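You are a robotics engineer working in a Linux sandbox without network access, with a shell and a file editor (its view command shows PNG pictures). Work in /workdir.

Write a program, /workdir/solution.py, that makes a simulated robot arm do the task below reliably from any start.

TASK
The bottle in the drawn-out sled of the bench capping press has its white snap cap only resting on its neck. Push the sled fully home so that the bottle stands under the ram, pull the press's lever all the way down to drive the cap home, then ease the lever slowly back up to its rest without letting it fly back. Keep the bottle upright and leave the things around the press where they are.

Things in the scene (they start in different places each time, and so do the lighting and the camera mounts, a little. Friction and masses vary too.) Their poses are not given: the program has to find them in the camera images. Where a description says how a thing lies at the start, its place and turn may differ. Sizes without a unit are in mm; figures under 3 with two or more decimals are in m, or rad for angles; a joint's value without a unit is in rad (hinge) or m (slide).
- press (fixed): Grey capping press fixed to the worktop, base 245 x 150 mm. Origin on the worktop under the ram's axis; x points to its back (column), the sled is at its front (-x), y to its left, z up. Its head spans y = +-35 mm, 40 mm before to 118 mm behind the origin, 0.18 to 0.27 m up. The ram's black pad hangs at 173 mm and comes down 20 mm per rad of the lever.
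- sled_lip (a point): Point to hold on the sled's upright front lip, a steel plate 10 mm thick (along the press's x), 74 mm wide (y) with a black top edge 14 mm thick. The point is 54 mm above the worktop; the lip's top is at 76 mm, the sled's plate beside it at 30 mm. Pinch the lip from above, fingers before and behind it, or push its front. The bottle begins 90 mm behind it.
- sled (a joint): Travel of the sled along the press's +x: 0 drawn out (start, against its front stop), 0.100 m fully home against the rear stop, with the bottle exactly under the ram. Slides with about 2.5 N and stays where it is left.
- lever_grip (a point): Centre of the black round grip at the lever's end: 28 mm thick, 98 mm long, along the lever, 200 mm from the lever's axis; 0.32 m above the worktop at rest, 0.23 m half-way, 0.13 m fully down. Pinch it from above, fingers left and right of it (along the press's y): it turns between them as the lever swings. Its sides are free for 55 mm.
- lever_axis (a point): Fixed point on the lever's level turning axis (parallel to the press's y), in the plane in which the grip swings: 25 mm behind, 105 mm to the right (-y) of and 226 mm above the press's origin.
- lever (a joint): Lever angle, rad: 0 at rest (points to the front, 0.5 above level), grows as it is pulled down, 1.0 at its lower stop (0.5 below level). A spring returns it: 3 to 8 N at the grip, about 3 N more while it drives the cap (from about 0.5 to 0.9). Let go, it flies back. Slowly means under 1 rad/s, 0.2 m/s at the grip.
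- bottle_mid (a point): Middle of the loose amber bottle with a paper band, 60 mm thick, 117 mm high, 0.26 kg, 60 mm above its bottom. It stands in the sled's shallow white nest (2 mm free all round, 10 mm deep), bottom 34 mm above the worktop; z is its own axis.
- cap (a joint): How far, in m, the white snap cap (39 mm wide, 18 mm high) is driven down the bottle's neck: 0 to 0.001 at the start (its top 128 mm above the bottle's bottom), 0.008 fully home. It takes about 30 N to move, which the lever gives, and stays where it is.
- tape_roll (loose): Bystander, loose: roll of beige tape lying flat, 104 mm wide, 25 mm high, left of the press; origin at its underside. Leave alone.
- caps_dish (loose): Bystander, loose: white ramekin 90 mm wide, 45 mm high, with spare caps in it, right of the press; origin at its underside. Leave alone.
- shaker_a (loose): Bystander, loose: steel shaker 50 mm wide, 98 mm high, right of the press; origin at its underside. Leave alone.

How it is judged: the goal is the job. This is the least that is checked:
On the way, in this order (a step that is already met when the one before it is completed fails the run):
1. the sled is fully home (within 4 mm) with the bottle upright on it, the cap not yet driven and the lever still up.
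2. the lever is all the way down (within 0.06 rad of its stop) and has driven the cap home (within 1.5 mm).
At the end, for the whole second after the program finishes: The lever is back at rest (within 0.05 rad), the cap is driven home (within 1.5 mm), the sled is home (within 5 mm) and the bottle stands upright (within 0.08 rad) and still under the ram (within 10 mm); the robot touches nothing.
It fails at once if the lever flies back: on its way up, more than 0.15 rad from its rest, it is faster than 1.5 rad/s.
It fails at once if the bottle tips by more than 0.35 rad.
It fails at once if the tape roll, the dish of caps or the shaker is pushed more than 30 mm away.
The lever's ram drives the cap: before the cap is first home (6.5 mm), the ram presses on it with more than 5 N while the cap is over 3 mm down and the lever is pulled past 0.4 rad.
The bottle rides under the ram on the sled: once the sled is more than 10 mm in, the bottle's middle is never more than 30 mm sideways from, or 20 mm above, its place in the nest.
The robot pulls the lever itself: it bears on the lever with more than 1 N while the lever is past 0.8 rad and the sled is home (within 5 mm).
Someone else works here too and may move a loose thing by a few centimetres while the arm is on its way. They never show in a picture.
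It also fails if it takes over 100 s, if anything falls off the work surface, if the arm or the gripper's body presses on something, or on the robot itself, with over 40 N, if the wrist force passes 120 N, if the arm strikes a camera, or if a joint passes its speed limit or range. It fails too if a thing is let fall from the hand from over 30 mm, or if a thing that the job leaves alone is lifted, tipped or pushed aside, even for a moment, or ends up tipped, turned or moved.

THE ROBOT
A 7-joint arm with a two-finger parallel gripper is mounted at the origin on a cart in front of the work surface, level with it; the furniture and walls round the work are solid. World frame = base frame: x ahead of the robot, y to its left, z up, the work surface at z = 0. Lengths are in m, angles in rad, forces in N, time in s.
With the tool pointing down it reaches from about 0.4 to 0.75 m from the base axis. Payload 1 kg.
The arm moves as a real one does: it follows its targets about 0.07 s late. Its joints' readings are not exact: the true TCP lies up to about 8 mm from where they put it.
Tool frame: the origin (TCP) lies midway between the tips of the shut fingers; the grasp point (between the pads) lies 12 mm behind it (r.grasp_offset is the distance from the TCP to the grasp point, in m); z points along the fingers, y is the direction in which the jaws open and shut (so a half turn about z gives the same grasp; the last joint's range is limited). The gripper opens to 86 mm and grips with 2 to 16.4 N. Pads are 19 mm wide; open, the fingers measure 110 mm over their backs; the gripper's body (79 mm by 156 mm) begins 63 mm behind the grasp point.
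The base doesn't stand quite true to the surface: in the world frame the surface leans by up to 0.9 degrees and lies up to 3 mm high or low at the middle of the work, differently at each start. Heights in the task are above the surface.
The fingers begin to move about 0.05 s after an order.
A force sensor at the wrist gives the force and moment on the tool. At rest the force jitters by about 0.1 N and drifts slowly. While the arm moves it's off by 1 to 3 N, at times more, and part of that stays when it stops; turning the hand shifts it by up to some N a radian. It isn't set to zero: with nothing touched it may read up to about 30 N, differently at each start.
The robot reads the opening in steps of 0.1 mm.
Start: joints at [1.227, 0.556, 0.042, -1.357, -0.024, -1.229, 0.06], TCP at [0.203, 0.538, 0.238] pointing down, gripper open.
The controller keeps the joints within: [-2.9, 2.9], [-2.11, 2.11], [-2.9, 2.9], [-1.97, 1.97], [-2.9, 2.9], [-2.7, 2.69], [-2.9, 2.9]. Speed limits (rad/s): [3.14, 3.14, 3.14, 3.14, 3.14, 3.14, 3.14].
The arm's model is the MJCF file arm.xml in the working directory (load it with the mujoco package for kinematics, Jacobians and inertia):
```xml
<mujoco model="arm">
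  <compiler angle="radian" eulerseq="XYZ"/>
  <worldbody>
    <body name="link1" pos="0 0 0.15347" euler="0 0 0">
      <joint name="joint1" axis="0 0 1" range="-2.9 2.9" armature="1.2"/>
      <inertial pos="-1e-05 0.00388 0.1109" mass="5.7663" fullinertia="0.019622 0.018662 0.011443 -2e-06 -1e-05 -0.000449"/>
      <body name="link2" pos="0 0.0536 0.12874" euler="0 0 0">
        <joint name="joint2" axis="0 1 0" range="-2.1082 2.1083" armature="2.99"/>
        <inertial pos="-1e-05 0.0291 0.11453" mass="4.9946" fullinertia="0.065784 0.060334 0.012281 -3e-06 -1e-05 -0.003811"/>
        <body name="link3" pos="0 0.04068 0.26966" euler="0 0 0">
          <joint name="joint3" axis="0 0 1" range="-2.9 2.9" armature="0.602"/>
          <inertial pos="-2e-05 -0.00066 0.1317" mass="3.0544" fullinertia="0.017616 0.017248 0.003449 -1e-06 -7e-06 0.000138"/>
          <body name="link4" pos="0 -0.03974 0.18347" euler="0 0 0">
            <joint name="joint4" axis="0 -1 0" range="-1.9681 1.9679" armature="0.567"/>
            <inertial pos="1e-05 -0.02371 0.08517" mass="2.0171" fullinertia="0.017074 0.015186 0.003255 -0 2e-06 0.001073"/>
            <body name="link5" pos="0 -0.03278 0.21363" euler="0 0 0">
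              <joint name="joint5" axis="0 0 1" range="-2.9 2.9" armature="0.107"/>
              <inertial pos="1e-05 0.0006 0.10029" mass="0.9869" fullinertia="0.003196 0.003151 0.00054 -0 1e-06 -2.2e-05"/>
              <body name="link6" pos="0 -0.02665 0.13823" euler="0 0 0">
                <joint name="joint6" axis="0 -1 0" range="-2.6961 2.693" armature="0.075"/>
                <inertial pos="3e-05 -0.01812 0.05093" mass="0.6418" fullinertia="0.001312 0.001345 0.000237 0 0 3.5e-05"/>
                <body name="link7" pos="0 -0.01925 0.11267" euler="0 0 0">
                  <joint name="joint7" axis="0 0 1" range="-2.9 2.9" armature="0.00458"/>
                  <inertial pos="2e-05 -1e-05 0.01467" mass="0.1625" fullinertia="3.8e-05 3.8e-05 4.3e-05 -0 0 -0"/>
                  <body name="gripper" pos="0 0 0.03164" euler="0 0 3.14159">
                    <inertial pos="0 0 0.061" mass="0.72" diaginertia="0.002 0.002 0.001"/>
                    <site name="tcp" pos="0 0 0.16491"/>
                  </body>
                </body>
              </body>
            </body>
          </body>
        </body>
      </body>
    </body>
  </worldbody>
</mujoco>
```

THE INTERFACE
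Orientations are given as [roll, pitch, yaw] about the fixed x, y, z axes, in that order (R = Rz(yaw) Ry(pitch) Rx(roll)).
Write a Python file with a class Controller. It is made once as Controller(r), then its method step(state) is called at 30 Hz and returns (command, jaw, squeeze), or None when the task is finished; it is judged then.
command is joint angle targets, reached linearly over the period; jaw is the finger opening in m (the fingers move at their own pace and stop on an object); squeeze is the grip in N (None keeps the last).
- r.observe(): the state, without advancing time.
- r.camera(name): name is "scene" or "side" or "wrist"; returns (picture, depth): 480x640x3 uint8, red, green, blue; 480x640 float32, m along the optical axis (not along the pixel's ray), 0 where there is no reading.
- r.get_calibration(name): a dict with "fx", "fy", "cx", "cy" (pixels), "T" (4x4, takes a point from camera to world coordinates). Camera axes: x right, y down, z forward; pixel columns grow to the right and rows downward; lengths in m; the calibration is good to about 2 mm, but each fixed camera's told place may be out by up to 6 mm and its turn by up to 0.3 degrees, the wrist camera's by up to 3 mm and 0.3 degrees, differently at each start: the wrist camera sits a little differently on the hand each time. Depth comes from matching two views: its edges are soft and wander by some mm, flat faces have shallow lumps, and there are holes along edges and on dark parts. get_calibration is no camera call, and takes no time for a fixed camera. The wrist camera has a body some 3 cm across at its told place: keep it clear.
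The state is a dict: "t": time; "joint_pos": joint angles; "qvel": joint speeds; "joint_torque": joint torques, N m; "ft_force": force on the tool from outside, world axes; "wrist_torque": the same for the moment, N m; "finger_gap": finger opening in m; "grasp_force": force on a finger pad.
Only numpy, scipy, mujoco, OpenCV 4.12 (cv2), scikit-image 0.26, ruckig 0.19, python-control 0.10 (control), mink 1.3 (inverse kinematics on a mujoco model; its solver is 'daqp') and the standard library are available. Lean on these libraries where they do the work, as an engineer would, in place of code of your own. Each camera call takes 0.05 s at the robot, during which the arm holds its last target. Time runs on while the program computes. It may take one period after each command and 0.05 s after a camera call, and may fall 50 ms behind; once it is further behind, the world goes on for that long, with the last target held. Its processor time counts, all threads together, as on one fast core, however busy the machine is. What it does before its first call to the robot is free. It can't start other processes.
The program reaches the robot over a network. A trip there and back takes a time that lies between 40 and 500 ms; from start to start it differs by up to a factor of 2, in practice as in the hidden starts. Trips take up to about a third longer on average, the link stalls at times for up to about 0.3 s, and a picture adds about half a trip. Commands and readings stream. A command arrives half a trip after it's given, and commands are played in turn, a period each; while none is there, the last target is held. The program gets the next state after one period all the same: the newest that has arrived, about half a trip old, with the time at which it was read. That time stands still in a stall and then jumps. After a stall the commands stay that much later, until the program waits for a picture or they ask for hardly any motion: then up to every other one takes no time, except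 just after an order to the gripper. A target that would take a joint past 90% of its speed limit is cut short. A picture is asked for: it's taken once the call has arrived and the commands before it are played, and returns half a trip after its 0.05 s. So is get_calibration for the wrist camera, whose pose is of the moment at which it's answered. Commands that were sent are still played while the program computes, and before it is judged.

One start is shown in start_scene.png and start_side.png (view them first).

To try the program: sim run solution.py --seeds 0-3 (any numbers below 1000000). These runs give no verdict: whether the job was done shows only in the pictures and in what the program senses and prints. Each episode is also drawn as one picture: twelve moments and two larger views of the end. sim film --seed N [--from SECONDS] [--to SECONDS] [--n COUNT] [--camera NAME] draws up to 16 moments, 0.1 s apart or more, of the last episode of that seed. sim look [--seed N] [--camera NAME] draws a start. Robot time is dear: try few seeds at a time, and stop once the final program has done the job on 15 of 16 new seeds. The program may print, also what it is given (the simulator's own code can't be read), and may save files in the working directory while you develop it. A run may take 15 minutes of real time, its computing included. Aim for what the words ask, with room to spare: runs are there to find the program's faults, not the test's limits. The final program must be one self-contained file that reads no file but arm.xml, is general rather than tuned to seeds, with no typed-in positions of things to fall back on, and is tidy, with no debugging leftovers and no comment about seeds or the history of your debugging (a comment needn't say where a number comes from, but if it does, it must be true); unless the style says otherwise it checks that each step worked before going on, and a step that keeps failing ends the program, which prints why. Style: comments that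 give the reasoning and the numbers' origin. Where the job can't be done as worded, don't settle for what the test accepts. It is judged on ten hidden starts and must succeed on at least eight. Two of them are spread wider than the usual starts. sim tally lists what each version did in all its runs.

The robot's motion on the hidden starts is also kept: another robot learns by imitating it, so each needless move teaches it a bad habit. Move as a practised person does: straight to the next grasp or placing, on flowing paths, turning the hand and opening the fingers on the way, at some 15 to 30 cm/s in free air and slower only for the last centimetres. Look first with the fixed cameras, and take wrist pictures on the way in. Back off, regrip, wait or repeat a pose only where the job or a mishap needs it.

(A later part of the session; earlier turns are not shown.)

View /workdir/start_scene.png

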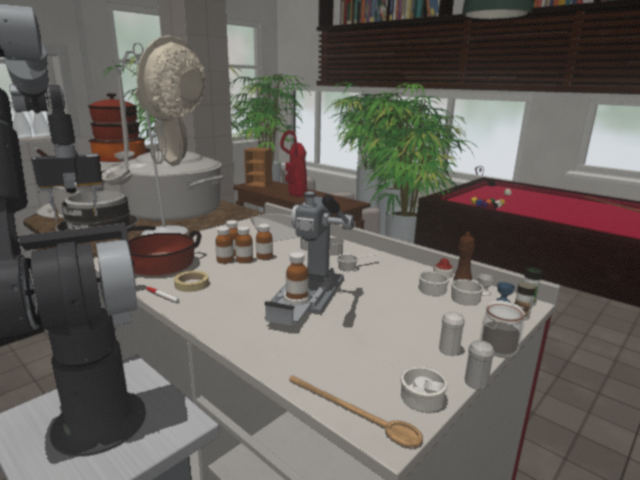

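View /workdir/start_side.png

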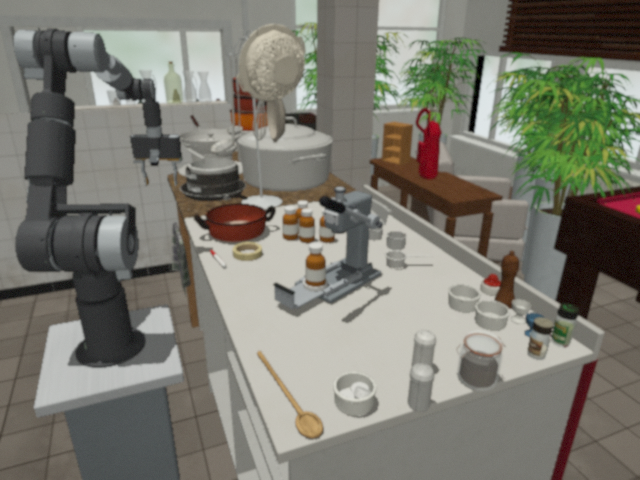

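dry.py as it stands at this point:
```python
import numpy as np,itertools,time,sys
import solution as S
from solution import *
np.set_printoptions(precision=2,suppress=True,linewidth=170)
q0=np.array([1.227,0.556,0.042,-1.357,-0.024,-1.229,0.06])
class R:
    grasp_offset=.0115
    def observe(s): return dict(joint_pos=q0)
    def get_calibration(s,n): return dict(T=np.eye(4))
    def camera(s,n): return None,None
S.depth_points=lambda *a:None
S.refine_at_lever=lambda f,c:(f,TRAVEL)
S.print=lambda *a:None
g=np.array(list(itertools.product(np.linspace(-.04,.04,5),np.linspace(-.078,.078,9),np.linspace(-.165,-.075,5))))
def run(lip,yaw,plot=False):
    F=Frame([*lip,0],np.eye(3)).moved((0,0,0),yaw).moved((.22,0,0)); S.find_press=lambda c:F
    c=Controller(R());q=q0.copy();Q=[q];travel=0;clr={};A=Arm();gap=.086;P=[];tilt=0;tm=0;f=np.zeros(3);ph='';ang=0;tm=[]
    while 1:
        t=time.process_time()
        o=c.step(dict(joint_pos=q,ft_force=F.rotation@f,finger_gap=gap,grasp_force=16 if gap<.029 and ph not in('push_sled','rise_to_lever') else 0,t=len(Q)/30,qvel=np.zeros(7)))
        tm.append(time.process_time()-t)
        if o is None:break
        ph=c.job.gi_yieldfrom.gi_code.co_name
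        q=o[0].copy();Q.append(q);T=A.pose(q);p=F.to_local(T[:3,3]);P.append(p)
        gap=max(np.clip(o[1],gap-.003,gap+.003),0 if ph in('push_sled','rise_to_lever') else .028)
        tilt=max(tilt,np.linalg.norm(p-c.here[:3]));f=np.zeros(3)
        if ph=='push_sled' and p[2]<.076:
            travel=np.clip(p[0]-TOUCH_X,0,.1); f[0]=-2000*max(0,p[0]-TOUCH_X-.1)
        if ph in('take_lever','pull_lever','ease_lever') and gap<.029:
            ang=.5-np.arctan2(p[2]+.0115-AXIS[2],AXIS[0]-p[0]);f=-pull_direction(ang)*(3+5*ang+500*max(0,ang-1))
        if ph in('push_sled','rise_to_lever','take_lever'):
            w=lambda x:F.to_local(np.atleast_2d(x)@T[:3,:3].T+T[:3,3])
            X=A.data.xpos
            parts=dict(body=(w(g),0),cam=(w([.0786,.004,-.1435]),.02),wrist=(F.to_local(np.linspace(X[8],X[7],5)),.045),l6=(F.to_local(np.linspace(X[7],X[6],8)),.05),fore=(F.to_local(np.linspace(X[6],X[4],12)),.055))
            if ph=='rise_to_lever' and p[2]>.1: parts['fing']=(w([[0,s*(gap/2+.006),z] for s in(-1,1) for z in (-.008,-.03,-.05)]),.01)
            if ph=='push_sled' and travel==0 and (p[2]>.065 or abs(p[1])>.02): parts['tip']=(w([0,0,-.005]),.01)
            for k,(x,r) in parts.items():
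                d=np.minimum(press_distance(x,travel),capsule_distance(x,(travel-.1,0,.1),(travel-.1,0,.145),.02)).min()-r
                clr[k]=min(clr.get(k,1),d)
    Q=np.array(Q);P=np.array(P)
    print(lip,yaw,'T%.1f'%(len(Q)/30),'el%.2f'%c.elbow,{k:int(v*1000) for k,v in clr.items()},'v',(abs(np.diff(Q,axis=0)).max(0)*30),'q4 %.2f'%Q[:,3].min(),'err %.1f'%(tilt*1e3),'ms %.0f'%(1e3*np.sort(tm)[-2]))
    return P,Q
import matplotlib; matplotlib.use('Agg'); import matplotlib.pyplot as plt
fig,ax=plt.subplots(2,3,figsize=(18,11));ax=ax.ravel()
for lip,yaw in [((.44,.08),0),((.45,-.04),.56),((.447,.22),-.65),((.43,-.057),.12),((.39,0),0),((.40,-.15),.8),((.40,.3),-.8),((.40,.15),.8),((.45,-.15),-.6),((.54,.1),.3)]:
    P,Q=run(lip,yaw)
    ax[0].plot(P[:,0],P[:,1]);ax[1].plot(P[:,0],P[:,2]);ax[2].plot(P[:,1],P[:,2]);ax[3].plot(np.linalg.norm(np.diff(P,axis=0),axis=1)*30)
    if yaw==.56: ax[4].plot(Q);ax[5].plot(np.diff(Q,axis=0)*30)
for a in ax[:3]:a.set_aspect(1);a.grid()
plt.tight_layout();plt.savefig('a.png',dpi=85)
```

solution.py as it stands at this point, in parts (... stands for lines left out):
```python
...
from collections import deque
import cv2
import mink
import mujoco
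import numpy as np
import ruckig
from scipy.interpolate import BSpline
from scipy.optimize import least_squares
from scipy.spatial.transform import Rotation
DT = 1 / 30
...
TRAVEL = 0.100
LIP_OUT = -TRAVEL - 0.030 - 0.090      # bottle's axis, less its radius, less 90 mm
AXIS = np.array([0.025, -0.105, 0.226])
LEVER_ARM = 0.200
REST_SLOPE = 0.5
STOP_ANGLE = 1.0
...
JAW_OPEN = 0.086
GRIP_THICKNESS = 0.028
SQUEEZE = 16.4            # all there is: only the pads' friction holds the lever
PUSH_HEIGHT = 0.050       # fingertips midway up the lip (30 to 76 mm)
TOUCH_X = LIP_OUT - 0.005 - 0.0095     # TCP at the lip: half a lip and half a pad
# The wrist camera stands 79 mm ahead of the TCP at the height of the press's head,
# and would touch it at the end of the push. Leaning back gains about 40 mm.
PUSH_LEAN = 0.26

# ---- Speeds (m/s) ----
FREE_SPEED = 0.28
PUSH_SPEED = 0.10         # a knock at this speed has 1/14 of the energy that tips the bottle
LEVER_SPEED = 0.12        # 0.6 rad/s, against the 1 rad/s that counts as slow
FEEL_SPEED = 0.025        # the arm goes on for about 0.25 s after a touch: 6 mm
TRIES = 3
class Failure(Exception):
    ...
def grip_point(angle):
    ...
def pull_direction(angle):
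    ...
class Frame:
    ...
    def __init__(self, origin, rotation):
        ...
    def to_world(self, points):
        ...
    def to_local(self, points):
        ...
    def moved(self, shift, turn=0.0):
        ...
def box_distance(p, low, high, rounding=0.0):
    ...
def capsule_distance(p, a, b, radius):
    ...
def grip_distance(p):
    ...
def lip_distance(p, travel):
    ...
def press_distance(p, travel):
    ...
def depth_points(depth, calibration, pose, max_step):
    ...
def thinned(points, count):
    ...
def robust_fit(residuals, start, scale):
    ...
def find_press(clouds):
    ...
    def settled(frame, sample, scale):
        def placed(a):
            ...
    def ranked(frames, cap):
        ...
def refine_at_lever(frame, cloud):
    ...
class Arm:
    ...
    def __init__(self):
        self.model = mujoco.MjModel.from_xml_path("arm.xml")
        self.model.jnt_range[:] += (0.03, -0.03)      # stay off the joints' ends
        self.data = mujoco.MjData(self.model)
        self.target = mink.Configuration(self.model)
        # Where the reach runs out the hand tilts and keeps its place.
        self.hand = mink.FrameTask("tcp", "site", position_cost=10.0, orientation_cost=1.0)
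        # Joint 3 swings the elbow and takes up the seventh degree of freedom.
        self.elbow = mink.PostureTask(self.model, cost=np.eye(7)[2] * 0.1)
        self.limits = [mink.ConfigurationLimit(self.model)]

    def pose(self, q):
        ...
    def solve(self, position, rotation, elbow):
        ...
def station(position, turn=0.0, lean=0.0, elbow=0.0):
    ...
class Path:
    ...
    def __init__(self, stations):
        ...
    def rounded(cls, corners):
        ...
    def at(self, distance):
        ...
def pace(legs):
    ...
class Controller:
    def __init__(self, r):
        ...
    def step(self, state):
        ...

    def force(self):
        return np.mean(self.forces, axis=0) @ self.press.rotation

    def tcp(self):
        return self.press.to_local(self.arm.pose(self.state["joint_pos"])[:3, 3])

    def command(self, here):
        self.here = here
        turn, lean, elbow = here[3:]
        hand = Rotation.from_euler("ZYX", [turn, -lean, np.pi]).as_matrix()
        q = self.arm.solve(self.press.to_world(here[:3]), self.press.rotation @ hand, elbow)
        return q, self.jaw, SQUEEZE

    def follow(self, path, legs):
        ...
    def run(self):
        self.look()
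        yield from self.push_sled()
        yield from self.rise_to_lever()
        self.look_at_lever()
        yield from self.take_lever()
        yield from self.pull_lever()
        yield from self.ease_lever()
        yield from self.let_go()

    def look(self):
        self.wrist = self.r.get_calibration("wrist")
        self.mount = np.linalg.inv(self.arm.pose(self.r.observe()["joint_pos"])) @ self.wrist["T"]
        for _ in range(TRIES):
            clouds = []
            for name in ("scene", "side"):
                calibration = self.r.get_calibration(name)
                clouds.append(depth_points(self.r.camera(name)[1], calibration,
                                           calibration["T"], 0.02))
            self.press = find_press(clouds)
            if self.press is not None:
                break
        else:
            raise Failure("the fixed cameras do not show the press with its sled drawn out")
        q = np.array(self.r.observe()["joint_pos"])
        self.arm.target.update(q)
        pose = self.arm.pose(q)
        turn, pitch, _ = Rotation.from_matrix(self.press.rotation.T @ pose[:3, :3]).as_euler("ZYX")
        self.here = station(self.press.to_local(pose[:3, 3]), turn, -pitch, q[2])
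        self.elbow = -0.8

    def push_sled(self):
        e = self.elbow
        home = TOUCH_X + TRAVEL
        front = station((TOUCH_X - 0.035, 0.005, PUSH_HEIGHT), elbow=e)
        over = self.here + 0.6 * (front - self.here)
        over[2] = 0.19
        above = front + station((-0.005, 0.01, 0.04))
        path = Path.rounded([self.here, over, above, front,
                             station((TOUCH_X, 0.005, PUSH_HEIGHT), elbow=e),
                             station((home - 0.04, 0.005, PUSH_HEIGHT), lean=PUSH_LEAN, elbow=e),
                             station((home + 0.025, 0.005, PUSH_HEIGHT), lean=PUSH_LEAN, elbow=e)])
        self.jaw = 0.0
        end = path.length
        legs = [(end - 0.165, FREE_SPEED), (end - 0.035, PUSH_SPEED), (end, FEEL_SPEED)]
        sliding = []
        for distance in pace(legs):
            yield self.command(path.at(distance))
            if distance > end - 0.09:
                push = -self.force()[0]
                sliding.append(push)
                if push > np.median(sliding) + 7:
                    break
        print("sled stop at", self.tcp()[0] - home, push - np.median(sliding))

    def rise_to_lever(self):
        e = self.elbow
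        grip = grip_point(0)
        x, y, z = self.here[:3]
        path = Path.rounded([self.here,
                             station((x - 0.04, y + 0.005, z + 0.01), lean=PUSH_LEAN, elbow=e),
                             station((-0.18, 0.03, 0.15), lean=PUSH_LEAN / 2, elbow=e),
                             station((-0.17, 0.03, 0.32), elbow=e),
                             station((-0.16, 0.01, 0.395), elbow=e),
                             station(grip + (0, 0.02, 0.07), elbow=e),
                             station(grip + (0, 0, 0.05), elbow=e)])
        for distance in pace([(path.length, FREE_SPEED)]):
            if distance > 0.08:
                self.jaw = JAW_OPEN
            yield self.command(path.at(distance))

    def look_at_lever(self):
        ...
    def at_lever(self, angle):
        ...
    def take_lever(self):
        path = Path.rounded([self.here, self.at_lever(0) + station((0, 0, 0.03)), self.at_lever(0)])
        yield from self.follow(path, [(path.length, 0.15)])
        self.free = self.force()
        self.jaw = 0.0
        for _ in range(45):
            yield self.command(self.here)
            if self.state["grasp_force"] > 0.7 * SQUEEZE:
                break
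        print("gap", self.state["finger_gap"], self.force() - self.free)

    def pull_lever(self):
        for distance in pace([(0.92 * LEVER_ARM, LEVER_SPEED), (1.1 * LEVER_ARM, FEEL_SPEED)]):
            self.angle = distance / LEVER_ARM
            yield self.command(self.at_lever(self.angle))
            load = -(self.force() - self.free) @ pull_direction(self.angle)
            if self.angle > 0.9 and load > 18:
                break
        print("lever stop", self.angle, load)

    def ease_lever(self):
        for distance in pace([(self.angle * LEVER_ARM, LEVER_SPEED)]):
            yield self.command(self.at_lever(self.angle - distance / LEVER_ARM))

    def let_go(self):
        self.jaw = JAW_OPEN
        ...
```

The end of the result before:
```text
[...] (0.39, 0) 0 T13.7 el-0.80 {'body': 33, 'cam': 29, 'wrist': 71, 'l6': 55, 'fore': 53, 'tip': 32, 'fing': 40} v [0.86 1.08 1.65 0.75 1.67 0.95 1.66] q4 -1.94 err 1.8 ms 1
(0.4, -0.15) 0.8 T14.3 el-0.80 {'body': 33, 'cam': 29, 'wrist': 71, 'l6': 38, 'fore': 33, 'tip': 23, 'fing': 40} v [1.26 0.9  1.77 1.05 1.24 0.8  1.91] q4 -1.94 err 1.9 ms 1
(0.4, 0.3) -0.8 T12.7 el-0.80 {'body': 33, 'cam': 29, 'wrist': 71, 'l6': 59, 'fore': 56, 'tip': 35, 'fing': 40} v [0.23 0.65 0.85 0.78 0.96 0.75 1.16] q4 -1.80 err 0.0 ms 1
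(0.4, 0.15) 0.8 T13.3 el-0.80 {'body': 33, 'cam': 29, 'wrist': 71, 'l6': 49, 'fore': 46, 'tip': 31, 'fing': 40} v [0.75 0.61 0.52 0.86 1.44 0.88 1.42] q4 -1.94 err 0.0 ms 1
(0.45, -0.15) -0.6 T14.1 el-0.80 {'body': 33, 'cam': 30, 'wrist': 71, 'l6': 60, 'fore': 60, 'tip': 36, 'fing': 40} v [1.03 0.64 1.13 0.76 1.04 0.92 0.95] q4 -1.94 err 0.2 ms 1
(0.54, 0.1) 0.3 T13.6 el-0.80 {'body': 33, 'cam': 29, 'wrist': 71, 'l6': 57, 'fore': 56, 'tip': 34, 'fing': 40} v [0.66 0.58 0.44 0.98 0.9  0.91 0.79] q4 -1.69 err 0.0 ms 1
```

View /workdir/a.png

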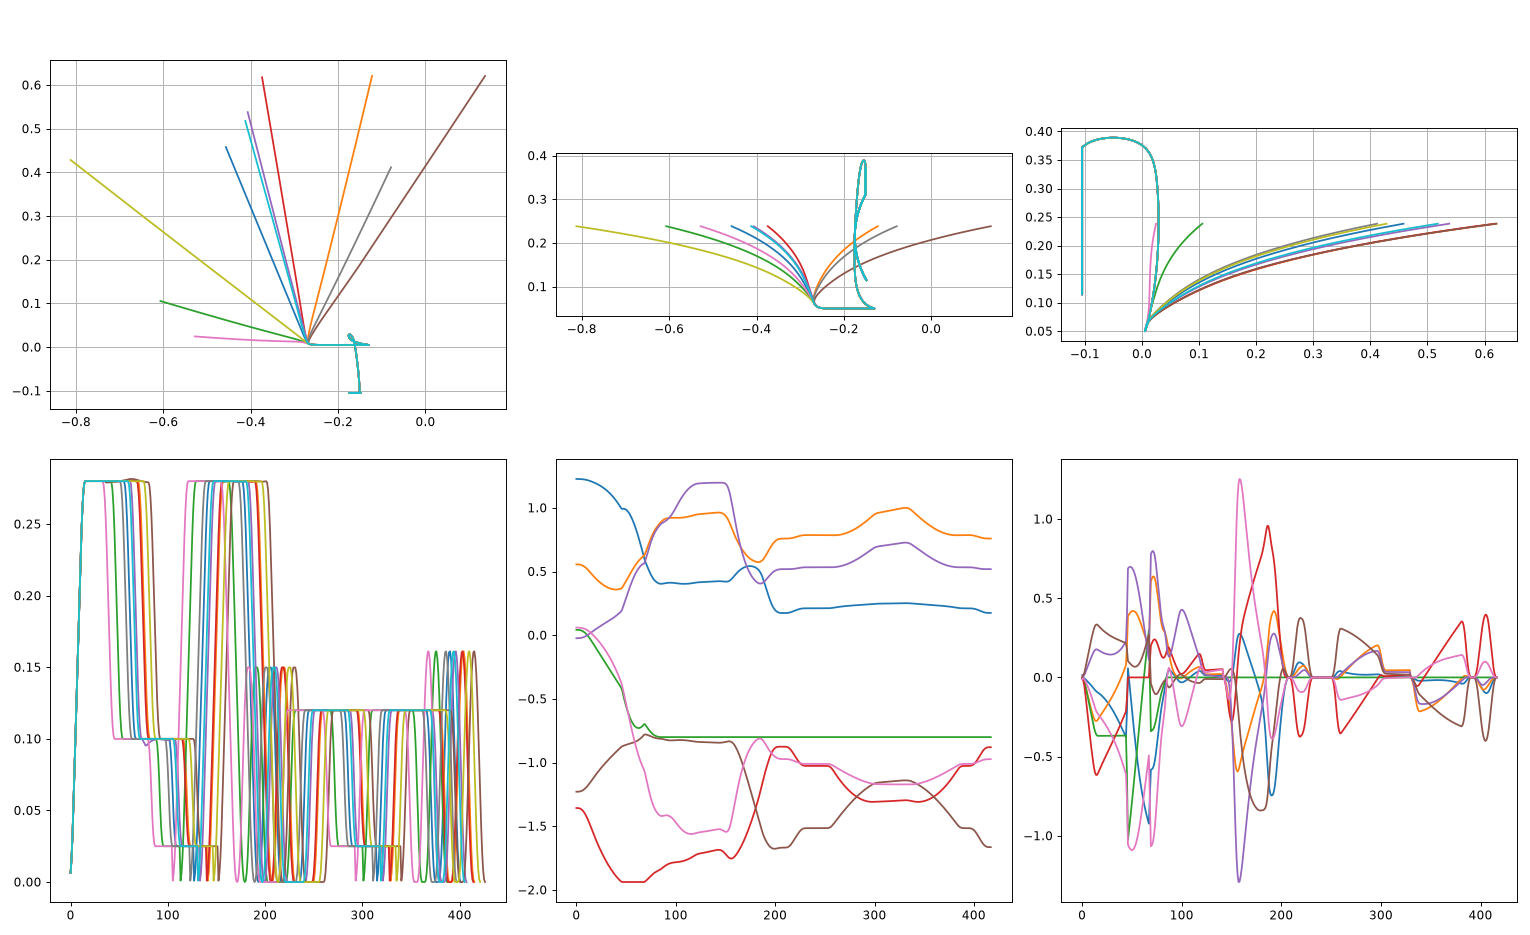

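```bash
cd /workdir; python - <<'E'
s=open('solution.py').read()
a=s.index("        self.elbow = -0.8\n"); b=s.index("        self.jaw = 0.0\n        end = path.length")
s=s[:a]+'''
    def push_path(self, elbow):
        """One curve from where the hand is, down in front of the lip and through the push."""
        def on_line(x, lean=0.0):
            return station((TOUCH_X + x, 0.0, PUSH_HEIGHT), lean=lean, elbow=elbow)

        front = on_line(-0.045)
        back = self.here - front
        # Bow outwards, away from the base, where a straight line would fold the arm too far.
        over = front + 0.6 * back
        outward = self.press.to_world(over[:3])[:2]
        over[:2] += 0.04 * outward / np.linalg.norm(outward) @ self.press.rotation[:2, :2]
        over[2], over[5] = 0.21, 0.7 * elbow
        above = front + station((*(0.05 * back[:2] / np.linalg.norm(back[:2])), 0.06))
        return Path.rounded([self.here, over, above, front, on_line(0.0),
                             on_line(0.06, 0.7 * PUSH_LEAN), on_line(TRAVEL + OVERRUN, PUSH_LEAN)])

    def least_elbow_swing(self):
        """With the elbow up, the upright hand gets no nearer the base than 0.46 m, and the
        lip is often nearer. Swung to the left, away from the lever, it gains 0.1 m per rad."""
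        start = self.arm.target.q
        for elbow in np.arange(-0.4, -1.45, -0.2):
            path = self.push_path(elbow)
            fold = max(-self.joints(path.at(d))[3] for d in np.linspace(0, path.length, 20))
            self.arm.target.update(start)
            if fold < 1.91:
                break
        return elbow

    def push_sled(self):
        home = TOUCH_X + TRAVEL
        self.elbow = self.least_elbow_swing()
        path = self.push_path(self.elbow)
'''+s[b:]
s=s.replace('''    def command(self, here):
        self.here = here
        turn''','''    def joints(self, here):
        turn''').replace('''        q = self.arm.solve(self.press.to_world(here[:3]), self.press.rotation @ hand, elbow)
        return q, self.jaw, SQUEEZE
''','''        return self.arm.solve(self.press.to_world(here[:3]), self.press.rotation @ hand, elbow)

    def command(self, here):
        self.here = here
        return self.joints(here), self.jaw, SQUEEZE
''').replace("PUSH_LEAN = 0.26","PUSH_LEAN = 0.24\nOVERRUN = 0.030")
s=s.replace("[(end - 0.165, FREE_SPEED), (end - 0.035, PUSH_SPEED)","[(end - 0.165, FREE_SPEED), (end - 0.04, PUSH_SPEED)")
s=s.replace("lean=PUSH_LEAN / 2","lean=0.7 * PUSH_LEAN").replace("station((-0.17, 0.03, 0.32), elbow=e)","station((-0.17, 0.03, 0.32), lean=0.2 * PUSH_LEAN, elbow=e)")
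open('solution.py','w').write(s)
E
sed -i 's/np.sort(tm)\[-2\]/np.sort(tm)[-1]/' dry.py
OMP_NUM_THREADS=1 python dry.py
```

View /workdir/a.png

```text
(0.44, 0.08) 0 T13.4 el-0.80 {'body': 33, 'cam': 23, 'wrist': 70, 'l6': 53, 'fore': 52, 'tip': 45, 'fing': 40} v [0.62 0.58 0.8  0.83 1.1  0.96 1.06] q4 -1.90 err 0.0 ms 17
(0.45, -0.04) 0.56 T13.9 el-1.00 {'body': 33, 'cam': 22, 'wrist': 70, 'l6': 41, 'fore': 38, 'tip': 34, 'fing': 40} v [0.81 0.65 0.77 1.04 1.04 0.88 0.98] q4 -1.89 err 0.0 ms 22
(0.447, 0.22) -0.65 T13.0 el-0.40 {'body': 33, 'cam': 23, 'wrist': 70, 'l6': 52, 'fore': 51, 'tip': 52, 'fing': 40} v [0.39 0.48 0.56 0.67 0.35 0.88 0.91] q4 -1.80 err 0.0 ms 7
(0.43, -0.057) 0.12 T13.9 el-1.40 {'body': 33, 'cam': 22, 'wrist': 70, 'l6': 45, 'fore': 42, 'tip': 41, 'fing': 40} v [0.85 0.68 1.09 0.9  0.95 0.74 0.88] q4 -1.91 err 0.0 ms 32
(0.39, 0) 0 T13.6 el-1.40 {'body': 33, 'cam': 23, 'wrist': 70, 'l6': 47, 'fore': 45, 'tip': 4, 'fing': 40} v [ 2.4  13.83 14.96  0.81 12.09 17.37  7.99] q4 -1.94 err 72.3 ms 31
(0.4, -0.15) 0.8 T14.3 el-1.40 {'body': 33, 'cam': 23, 'wrist': 70, 'l6': 31, 'fore': 26, 'tip': 20, 'fing': 40} v [0.94 1.   0.92 1.06 1.17 0.68 1.87] q4 -1.94 err 0.3 ms 31
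(0.4, 0.3) -0.8 T12.7 el-0.40 {'body': 33, 'cam': 22, 'wrist': 70, 'l6': 48, 'fore': 40, 'tip': 54, 'fing': 40} v [0.31 0.6  0.71 0.76 0.46 0.78 1.6 ] q4 -1.90 err 0.0 ms 7
(0.4, 0.15) 0.8 T13.3 el-1.00 {'body': 33, 'cam': 22, 'wrist': 70, 'l6': 44, 'fore': 41, 'tip': 28, 'fing': 40} v [0.82 0.68 1.05 0.95 1.16 0.9  1.11] q4 -1.90 err 0.0 ms 22
(0.45, -0.15) -0.6 T14.1 el-1.00 {'body': 33, 'cam': 23, 'wrist': 70, 'l6': 53, 'fore': 53, 'tip': 50, 'fing': 40} v [0.74 0.55 0.72 0.83 0.94 0.91 0.83] q4 -1.90 err 0.0 ms 22
(0.54, 0.1) 0.3 T13.6 el-0.40 {'body': 33, 'cam': 22, 'wrist': 70, 'l6': 54, 'fore': 54, 'tip': 42, 'fing': 40} v [0.57 0.49 0.38 1.14 0.58 1.07 0.58] q4 -1.74 err 0.0 ms 7
```

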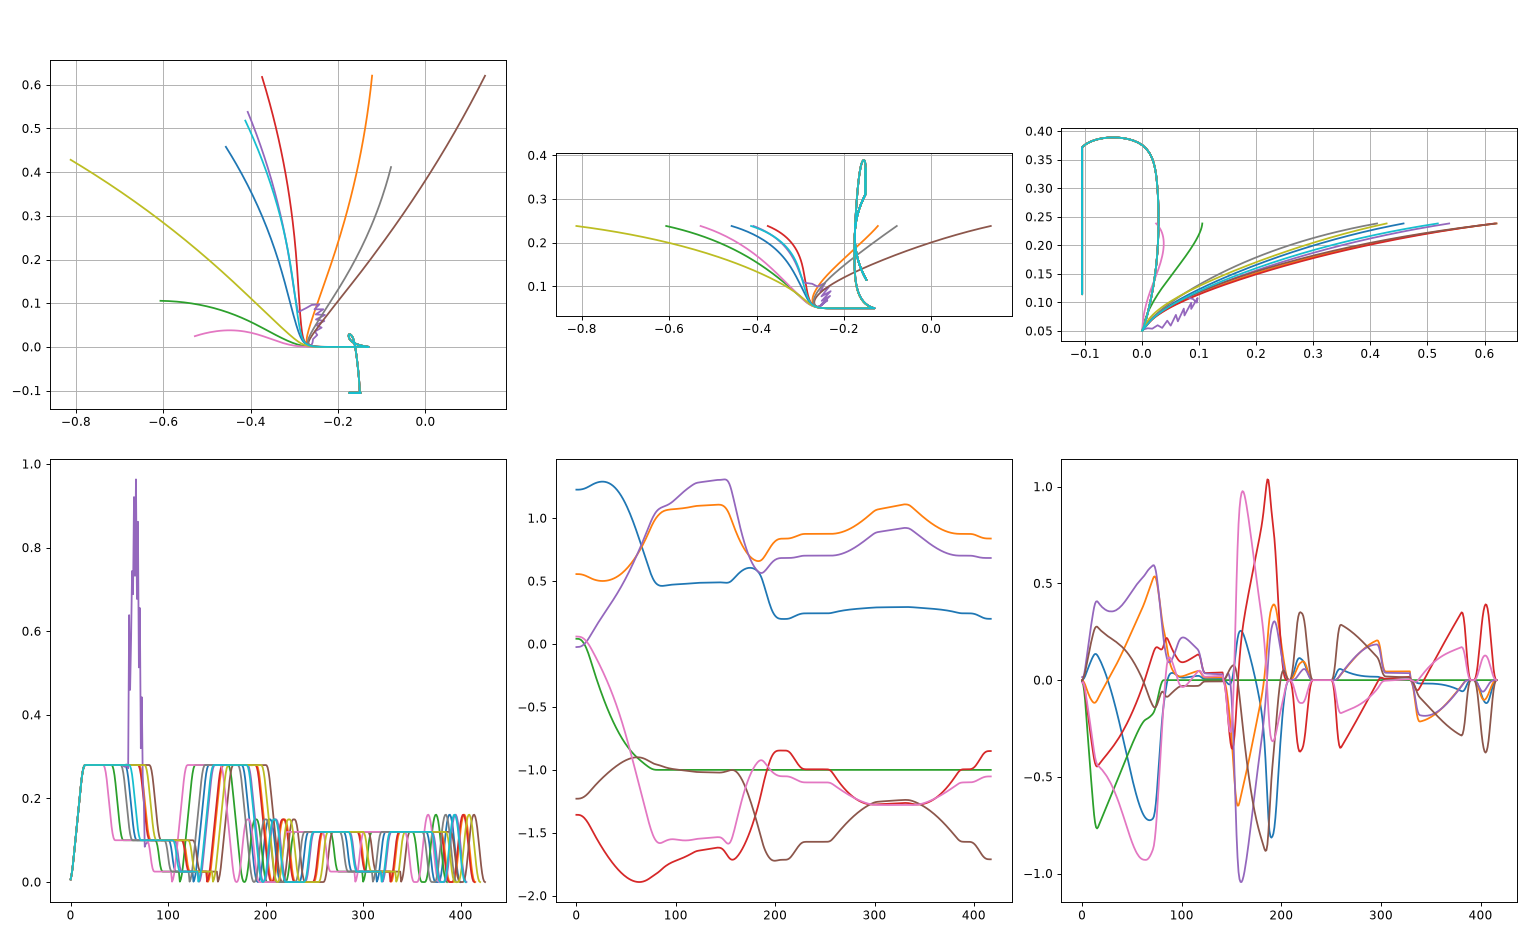

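```bash
cd /workdir; python - <<'E'
s=open('solution.py').read()
s=s.replace("def push_path(self, elbow):","def push_path(self, elbow, tuck):").replace("front = on_line(-0.045)","front = on_line(-0.045, -tuck)").replace("front, on_line(0.0),\n                             on_line(0.06, 0.7 * PUSH_LEAN)","front, on_line(0.0, -tuck / 4),\n                             on_line(0.06, 0.7 * PUSH_LEAN - tuck / 2)")
s=s.replace("over[2], over[5] = 0.21, 0.7 * elbow","over[2], over[4], over[5] = 0.21, -tuck, 0.7 * elbow")
a=s.index("    def least_elbow_swing"); b=s.index("        self.jaw = 0.0\n        end = path.length")
s=s[:a]+'''    def plan_push(self):
        """The plainest posture that keeps joint 4 clear of its end at -1.97.

        With the elbow up, the upright hand gets no nearer the base than 0.46 m, and the lip
        is often nearer. Swinging the elbow to the left, away from the lever, gains 0.1 m per
        rad; beyond that the fingers are tucked in towards the base until they reach the lip.
        """
        start = self.arm.target.q
        for self.elbow, tuck in ((-0.4, 0.0), (-0.6, 0.0), (-0.8, 0.0), (-0.9, 0.0),
                                 (-0.9, 0.06), (-0.9, 0.12), (-1.0, 0.18)):
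            path = self.push_path(self.elbow, tuck)
            fold = min(self.joints(path.at(d))[3] for d in np.linspace(0, path.length, 20))
            self.arm.target.update(start)
            if fold > -1.92:
                break
        return path

    def push_sled(self):
        home = TOUCH_X + TRAVEL
        path = self.plan_push()
'''+s[b:]
s=s.replace("position_cost=10.0","position_cost=30.0").replace("np.eye(7)[2] * 0.1)","np.eye(7)[2] * 2.0)")
open('solution.py','w').write(s)
E
sed -i 's/((.54,.1),.3)\]/((.54,.1),.3),((.37,0),-.2)]/' dry.py
OMP_NUM_THREADS=1 python dry.py
cat solution.py dbg_tail.py > dbg.py; sim run dbg.py --seeds 0-1; ls pics
```

```text
(0.44, 0.08) 0 T13.4 el-0.80 {'body': 33, 'cam': 23, 'wrist': 70, 'l6': 53, 'fore': 52, 'tip': 45, 'fing': 40} v [0.62 0.58 0.8  0.83 1.1  0.96 1.06] q4 -1.90 err 0.0 ms 16
(0.45, -0.04) 0.56 T13.9 el-0.90 {'body': 33, 'cam': 22, 'wrist': 70, 'l6': 42, 'fore': 38, 'tip': 34, 'fing': 40} v [0.79 0.64 0.69 1.04 1.07 0.91 1.03] q4 -1.91 err 0.0 ms 21
(0.447, 0.22) -0.65 T13.0 el-0.40 {'body': 33, 'cam': 23, 'wrist': 70, 'l6': 52, 'fore': 51, 'tip': 52, 'fing': 40} v [0.39 0.48 0.56 0.67 0.35 0.88 0.91] q4 -1.80 err 0.0 ms 6
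(0.43, -0.057) 0.12 T13.9 el-0.90 {'body': 33, 'cam': 19, 'wrist': 70, 'l6': 47, 'fore': 46, 'tip': 41, 'fing': 40} v [0.76 0.65 0.72 0.92 1.17 0.94 1.13] q4 -1.88 err 0.0 ms 29
(0.39, 0) 0 T13.6 el-1.00 {'body': 33, 'cam': 18, 'wrist': 70, 'l6': 48, 'fore': 48, 'tip': 41, 'fing': 40} v [0.77 0.71 0.89 0.82 1.33 0.93 1.29] q4 -1.90 err 0.0 ms 34
(0.4, -0.15) 0.8 T14.3 el-1.00 {'body': 33, 'cam': 18, 'wrist': 70, 'l6': 34, 'fore': 29, 'tip': 19, 'fing': 40} v [0.76 0.72 0.67 1.08 1.02 0.81 1.02] q4 -1.93 err 0.0 ms 34
(0.4, 0.3) -0.8 T12.7 el-0.40 {'body': 33, 'cam': 22, 'wrist': 70, 'l6': 48, 'fore': 40, 'tip': 54, 'fing': 40} v [0.31 0.6  0.71 0.76 0.47 0.78 1.6 ] q4 -1.90 err 0.0 ms 6
(0.4, 0.15) 0.8 T13.3 el-0.90 {'body': 33, 'cam': 22, 'wrist': 70, 'l6': 44, 'fore': 41, 'tip': 28, 'fing': 40} v [0.8  0.67 0.95 0.96 1.2  0.93 1.17] q4 -1.92 err 0.0 ms 20
(0.45, -0.15) -0.6 T14.1 el-0.90 {'body': 33, 'cam': 21, 'wrist': 70, 'l6': 53, 'fore': 54, 'tip': 50, 'fing': 40} v [0.72 0.54 0.65 0.83 0.95 0.93 0.86] q4 -1.88 err 0.0 ms 25
(0.54, 0.1) 0.3 T13.6 el-0.40 {'body': 33, 'cam': 22, 'wrist': 70, 'l6': 54, 'fore': 54, 'tip': 42, 'fing': 40} v [0.57 0.49 0.38 1.14 0.58 1.07 0.58] q4 -1.74 err 0.0 ms 6
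(0.37, 0) -0.2 T13.6 el-1.00 {'body': 33, 'cam': 18, 'wrist': 70, 'l6': 50, 'fore': 50, 'tip': 44, 'fing': 40} v [0.79 0.73 0.92 0.78 1.43 0.94 1.4 ] q4 -1.94 err 0.0 ms 35
seed 0: ran (17.13 s, 0.1 s of it while the program computed)
  peaks (forces smoothed over 0.04 s; joint_speed as a share of its limit): {'wrist_N': 31.86, 'joint_speed': 0.35}
  printed:
    sled stop at -0.001880434158205907 7.205641648565909
    gap 0.027712999999999998 [ 0.39947319 -3.5119677  -1.68570056]
    lever stop 1.0785619160414588 18.304045287533683
    logs/19872041.pkl
seed 1: ran (17.12 s, 0.09 s of it while the program computed)
  peaks (forces smoothed over 0.04 s; joint_speed as a share of its limit): {'wrist_N': 31.32, 'joint_speed': 0.33}
  printed:
    sled stop at -0.007526832378221604 7.73263548897558
    gap 0.027712999999999998 [-0.12019402 -2.16665054 -0.87755983]
    lever stop 1.0452285827081254 18.374868842494593
    logs/19872025.pkl
seed 0 drawn, picture: /workdir/pics/film_10_0.png
seed 1 drawn, picture: /workdir/pics/film_10_1.png
2 run
film_10_0.png
film_10_1.png
```

```bash
cd /workdir; cat > pl.py <<'E'
import sys,pickle,numpy as np,matplotlib; matplotlib.use('Agg'); import matplotlib.pyplot as plt
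from solution import *
fs=sys.argv[1:]
fig,ax=plt.subplots(4,len(fs),figsize=(9*len(fs),15),squeeze=False)
for j,f in enumerate(fs):
    L=pickle.load(open(f,'rb'));r=L['rows'];g=lambda k:np.array([x[k] for x in r]);t=g('t')
    F=np.einsum('ni,nij->nj',g('ft_force')-r[0]['ft_force'],g('R'));H=g('here');P=g('tcp')
    ax[0,j].plot(t,F);ax[1,j].plot(t,(H[:,:3]-P)*1e3);ax[1,j].set_ylim(-30,30)
    ang=lambda P:.5-np.arctan2(P[:,2]+.0115-AXIS[2],AXIS[0]-P[:,0])
    ax[2,j].plot(t,g('finger_gap')*100,t,g('grasp_force'));ax[2,j].plot(t[1:],np.linalg.norm(np.diff(P,axis=0),axis=1)/np.maximum(np.diff(t),.01)*50)
    m=np.isin(g('ph'),['pull_lever','ease_lever']);a=ang(P)[m]
    ax[3,j].plot(a,[-x@pull_direction(y) for x,y in zip(F[m],a)],'.-');ax[3,j].plot(a,[x@pull_direction(y+np.pi/2) for x,y in zip(F[m],a)],a,F[m,1])
    ph=g('ph')
    for i in np.nonzero(ph[1:]!=ph[:-1])[0]:
        for a in ax[:3,j]:a.axvline(t[i],c='k',lw=.5)
for a in ax.ravel():a.grid()
plt.tight_layout();plt.savefig('a.png',dpi=90)
E
python pl.py logs/19872041.pkl logs/19872025.pkl
```

View /workdir/pics/film_10_0.png

View /workdir/a.png

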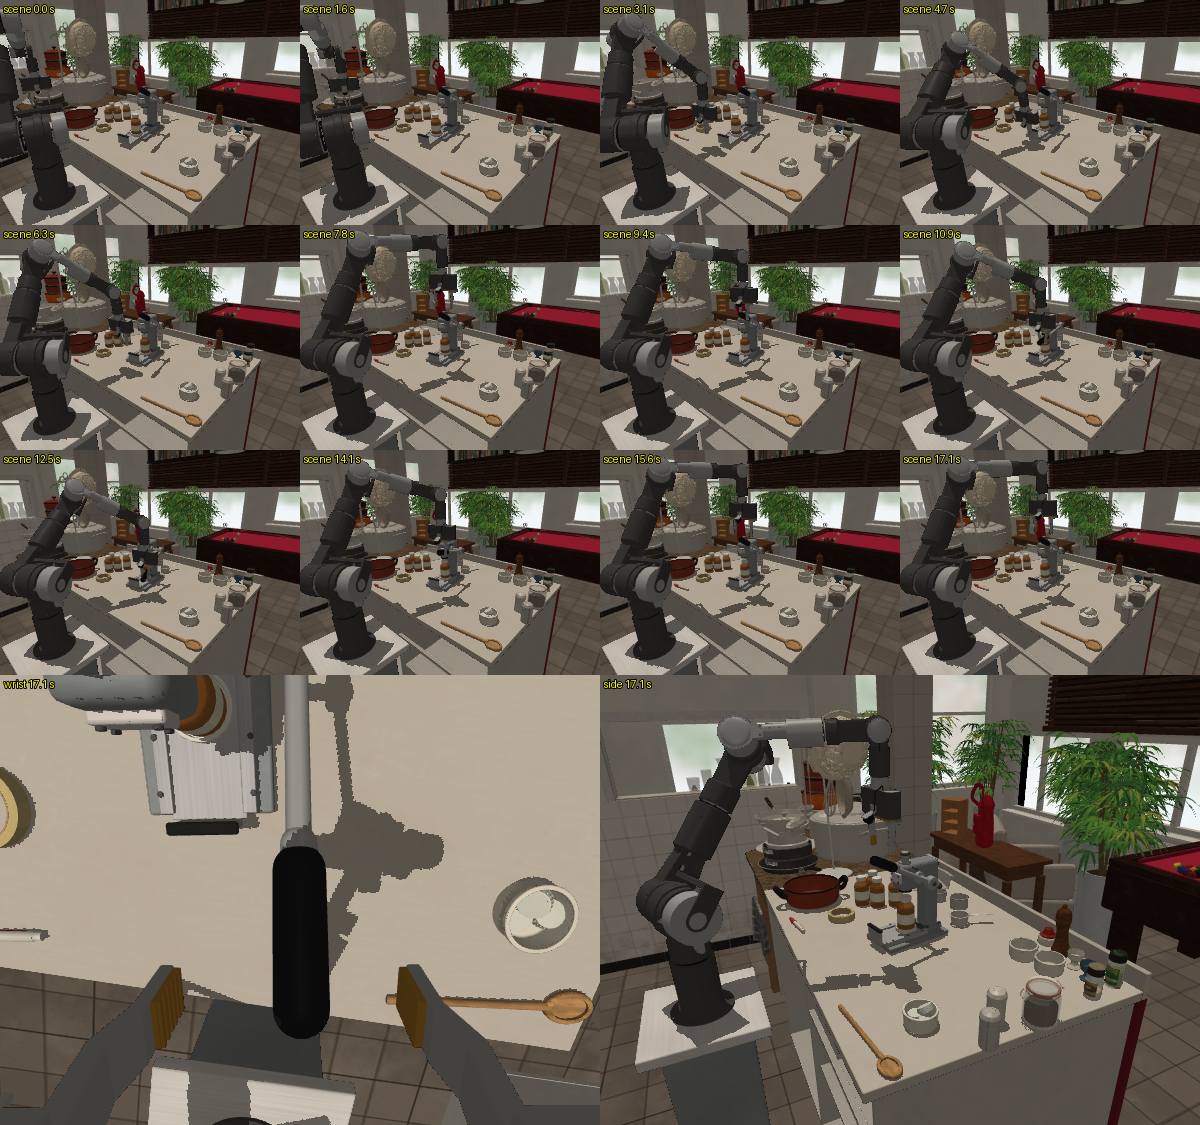

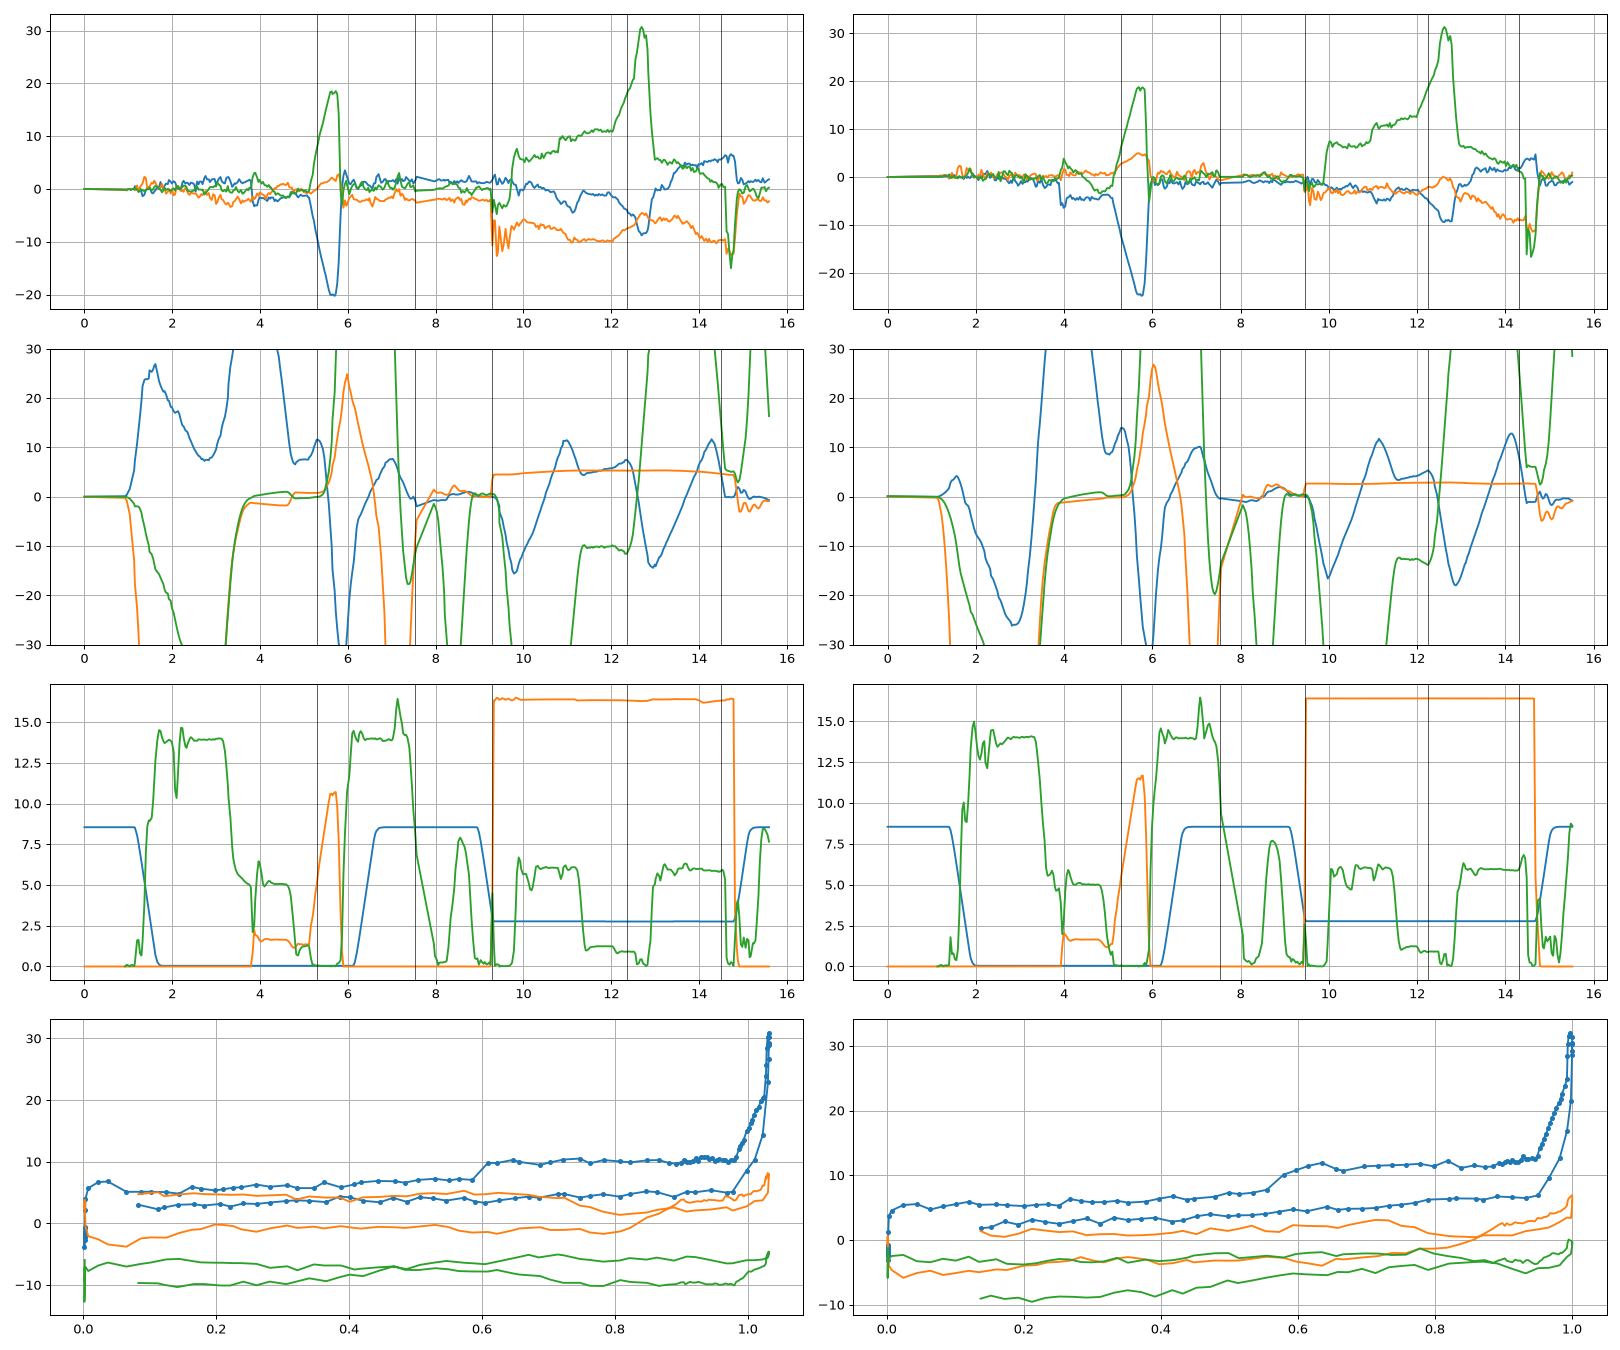

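```bash
cd /workdir; cat > w1.py <<'E'
import sys,pickle,numpy as np,matplotlib; matplotlib.use('Agg'); import matplotlib.pyplot as plt
from solution import *
fs=sys.argv[1:];A=Arm()
fig,ax=plt.subplots(len(fs),4,figsize=(22,6.5*len(fs)),squeeze=False)
for j,f in enumerate(fs):
    L=pickle.load(open(f,'rb'));n,(im,d),st,_=[p for p in L['pics'] if p[0]=='wrist'][0]
    F=Frame(L['rows'][0]['o'],L['rows'][0]['R']);T=A.pose(st['joint_pos'])@L['mount']
    print(st['qvel'])
    P=F.to_local(depth_points(d,L['wrist'],T,.02));P=P[(abs(P[:,1]+.04)<.13)&(P[:,0]>-.22)&(P[:,2]>-.02)&(P[:,2]<.37)]
    ax[j,0].imshow(np.where(d>0,d,np.nan),vmax=.6,cmap='jet')
    ax[j,1].scatter(P[:,0],P[:,1],c=P[:,2],s=.3,cmap='jet');ax[j,2].scatter(P[:,0],P[:,2],c=P[:,1],s=.3,cmap='jet')
    G=P[(P[:,2]>.25)&(P[:,1]<-.07)]-grip_point(0);u=G@[-np.cos(.5),0,np.sin(.5)];w=G@[np.sin(.5),0,np.cos(.5)]
    ax[j,3].scatter(G[:,1],w,c=u,s=.5,cmap='jet');ax[j,3].add_patch(plt.Circle((0,0),.014,fill=False))
    for a in ax[j,1:]:a.set_aspect(1);a.grid()
plt.tight_layout();plt.savefig('a.png',dpi=85)
E
python w1.py logs/19872041.pkl logs/19872025.pkl
```

View /workdir/a.png

```text
[-0.00490426  0.00648173  0.02137607 -0.01839116  0.00307053 -0.00058558
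 -0.00040679]
[ 0.00059545 -0.00353923  0.00894458 -0.01991194 -0.00081596 -0.00066357
 -0.00190968]
```

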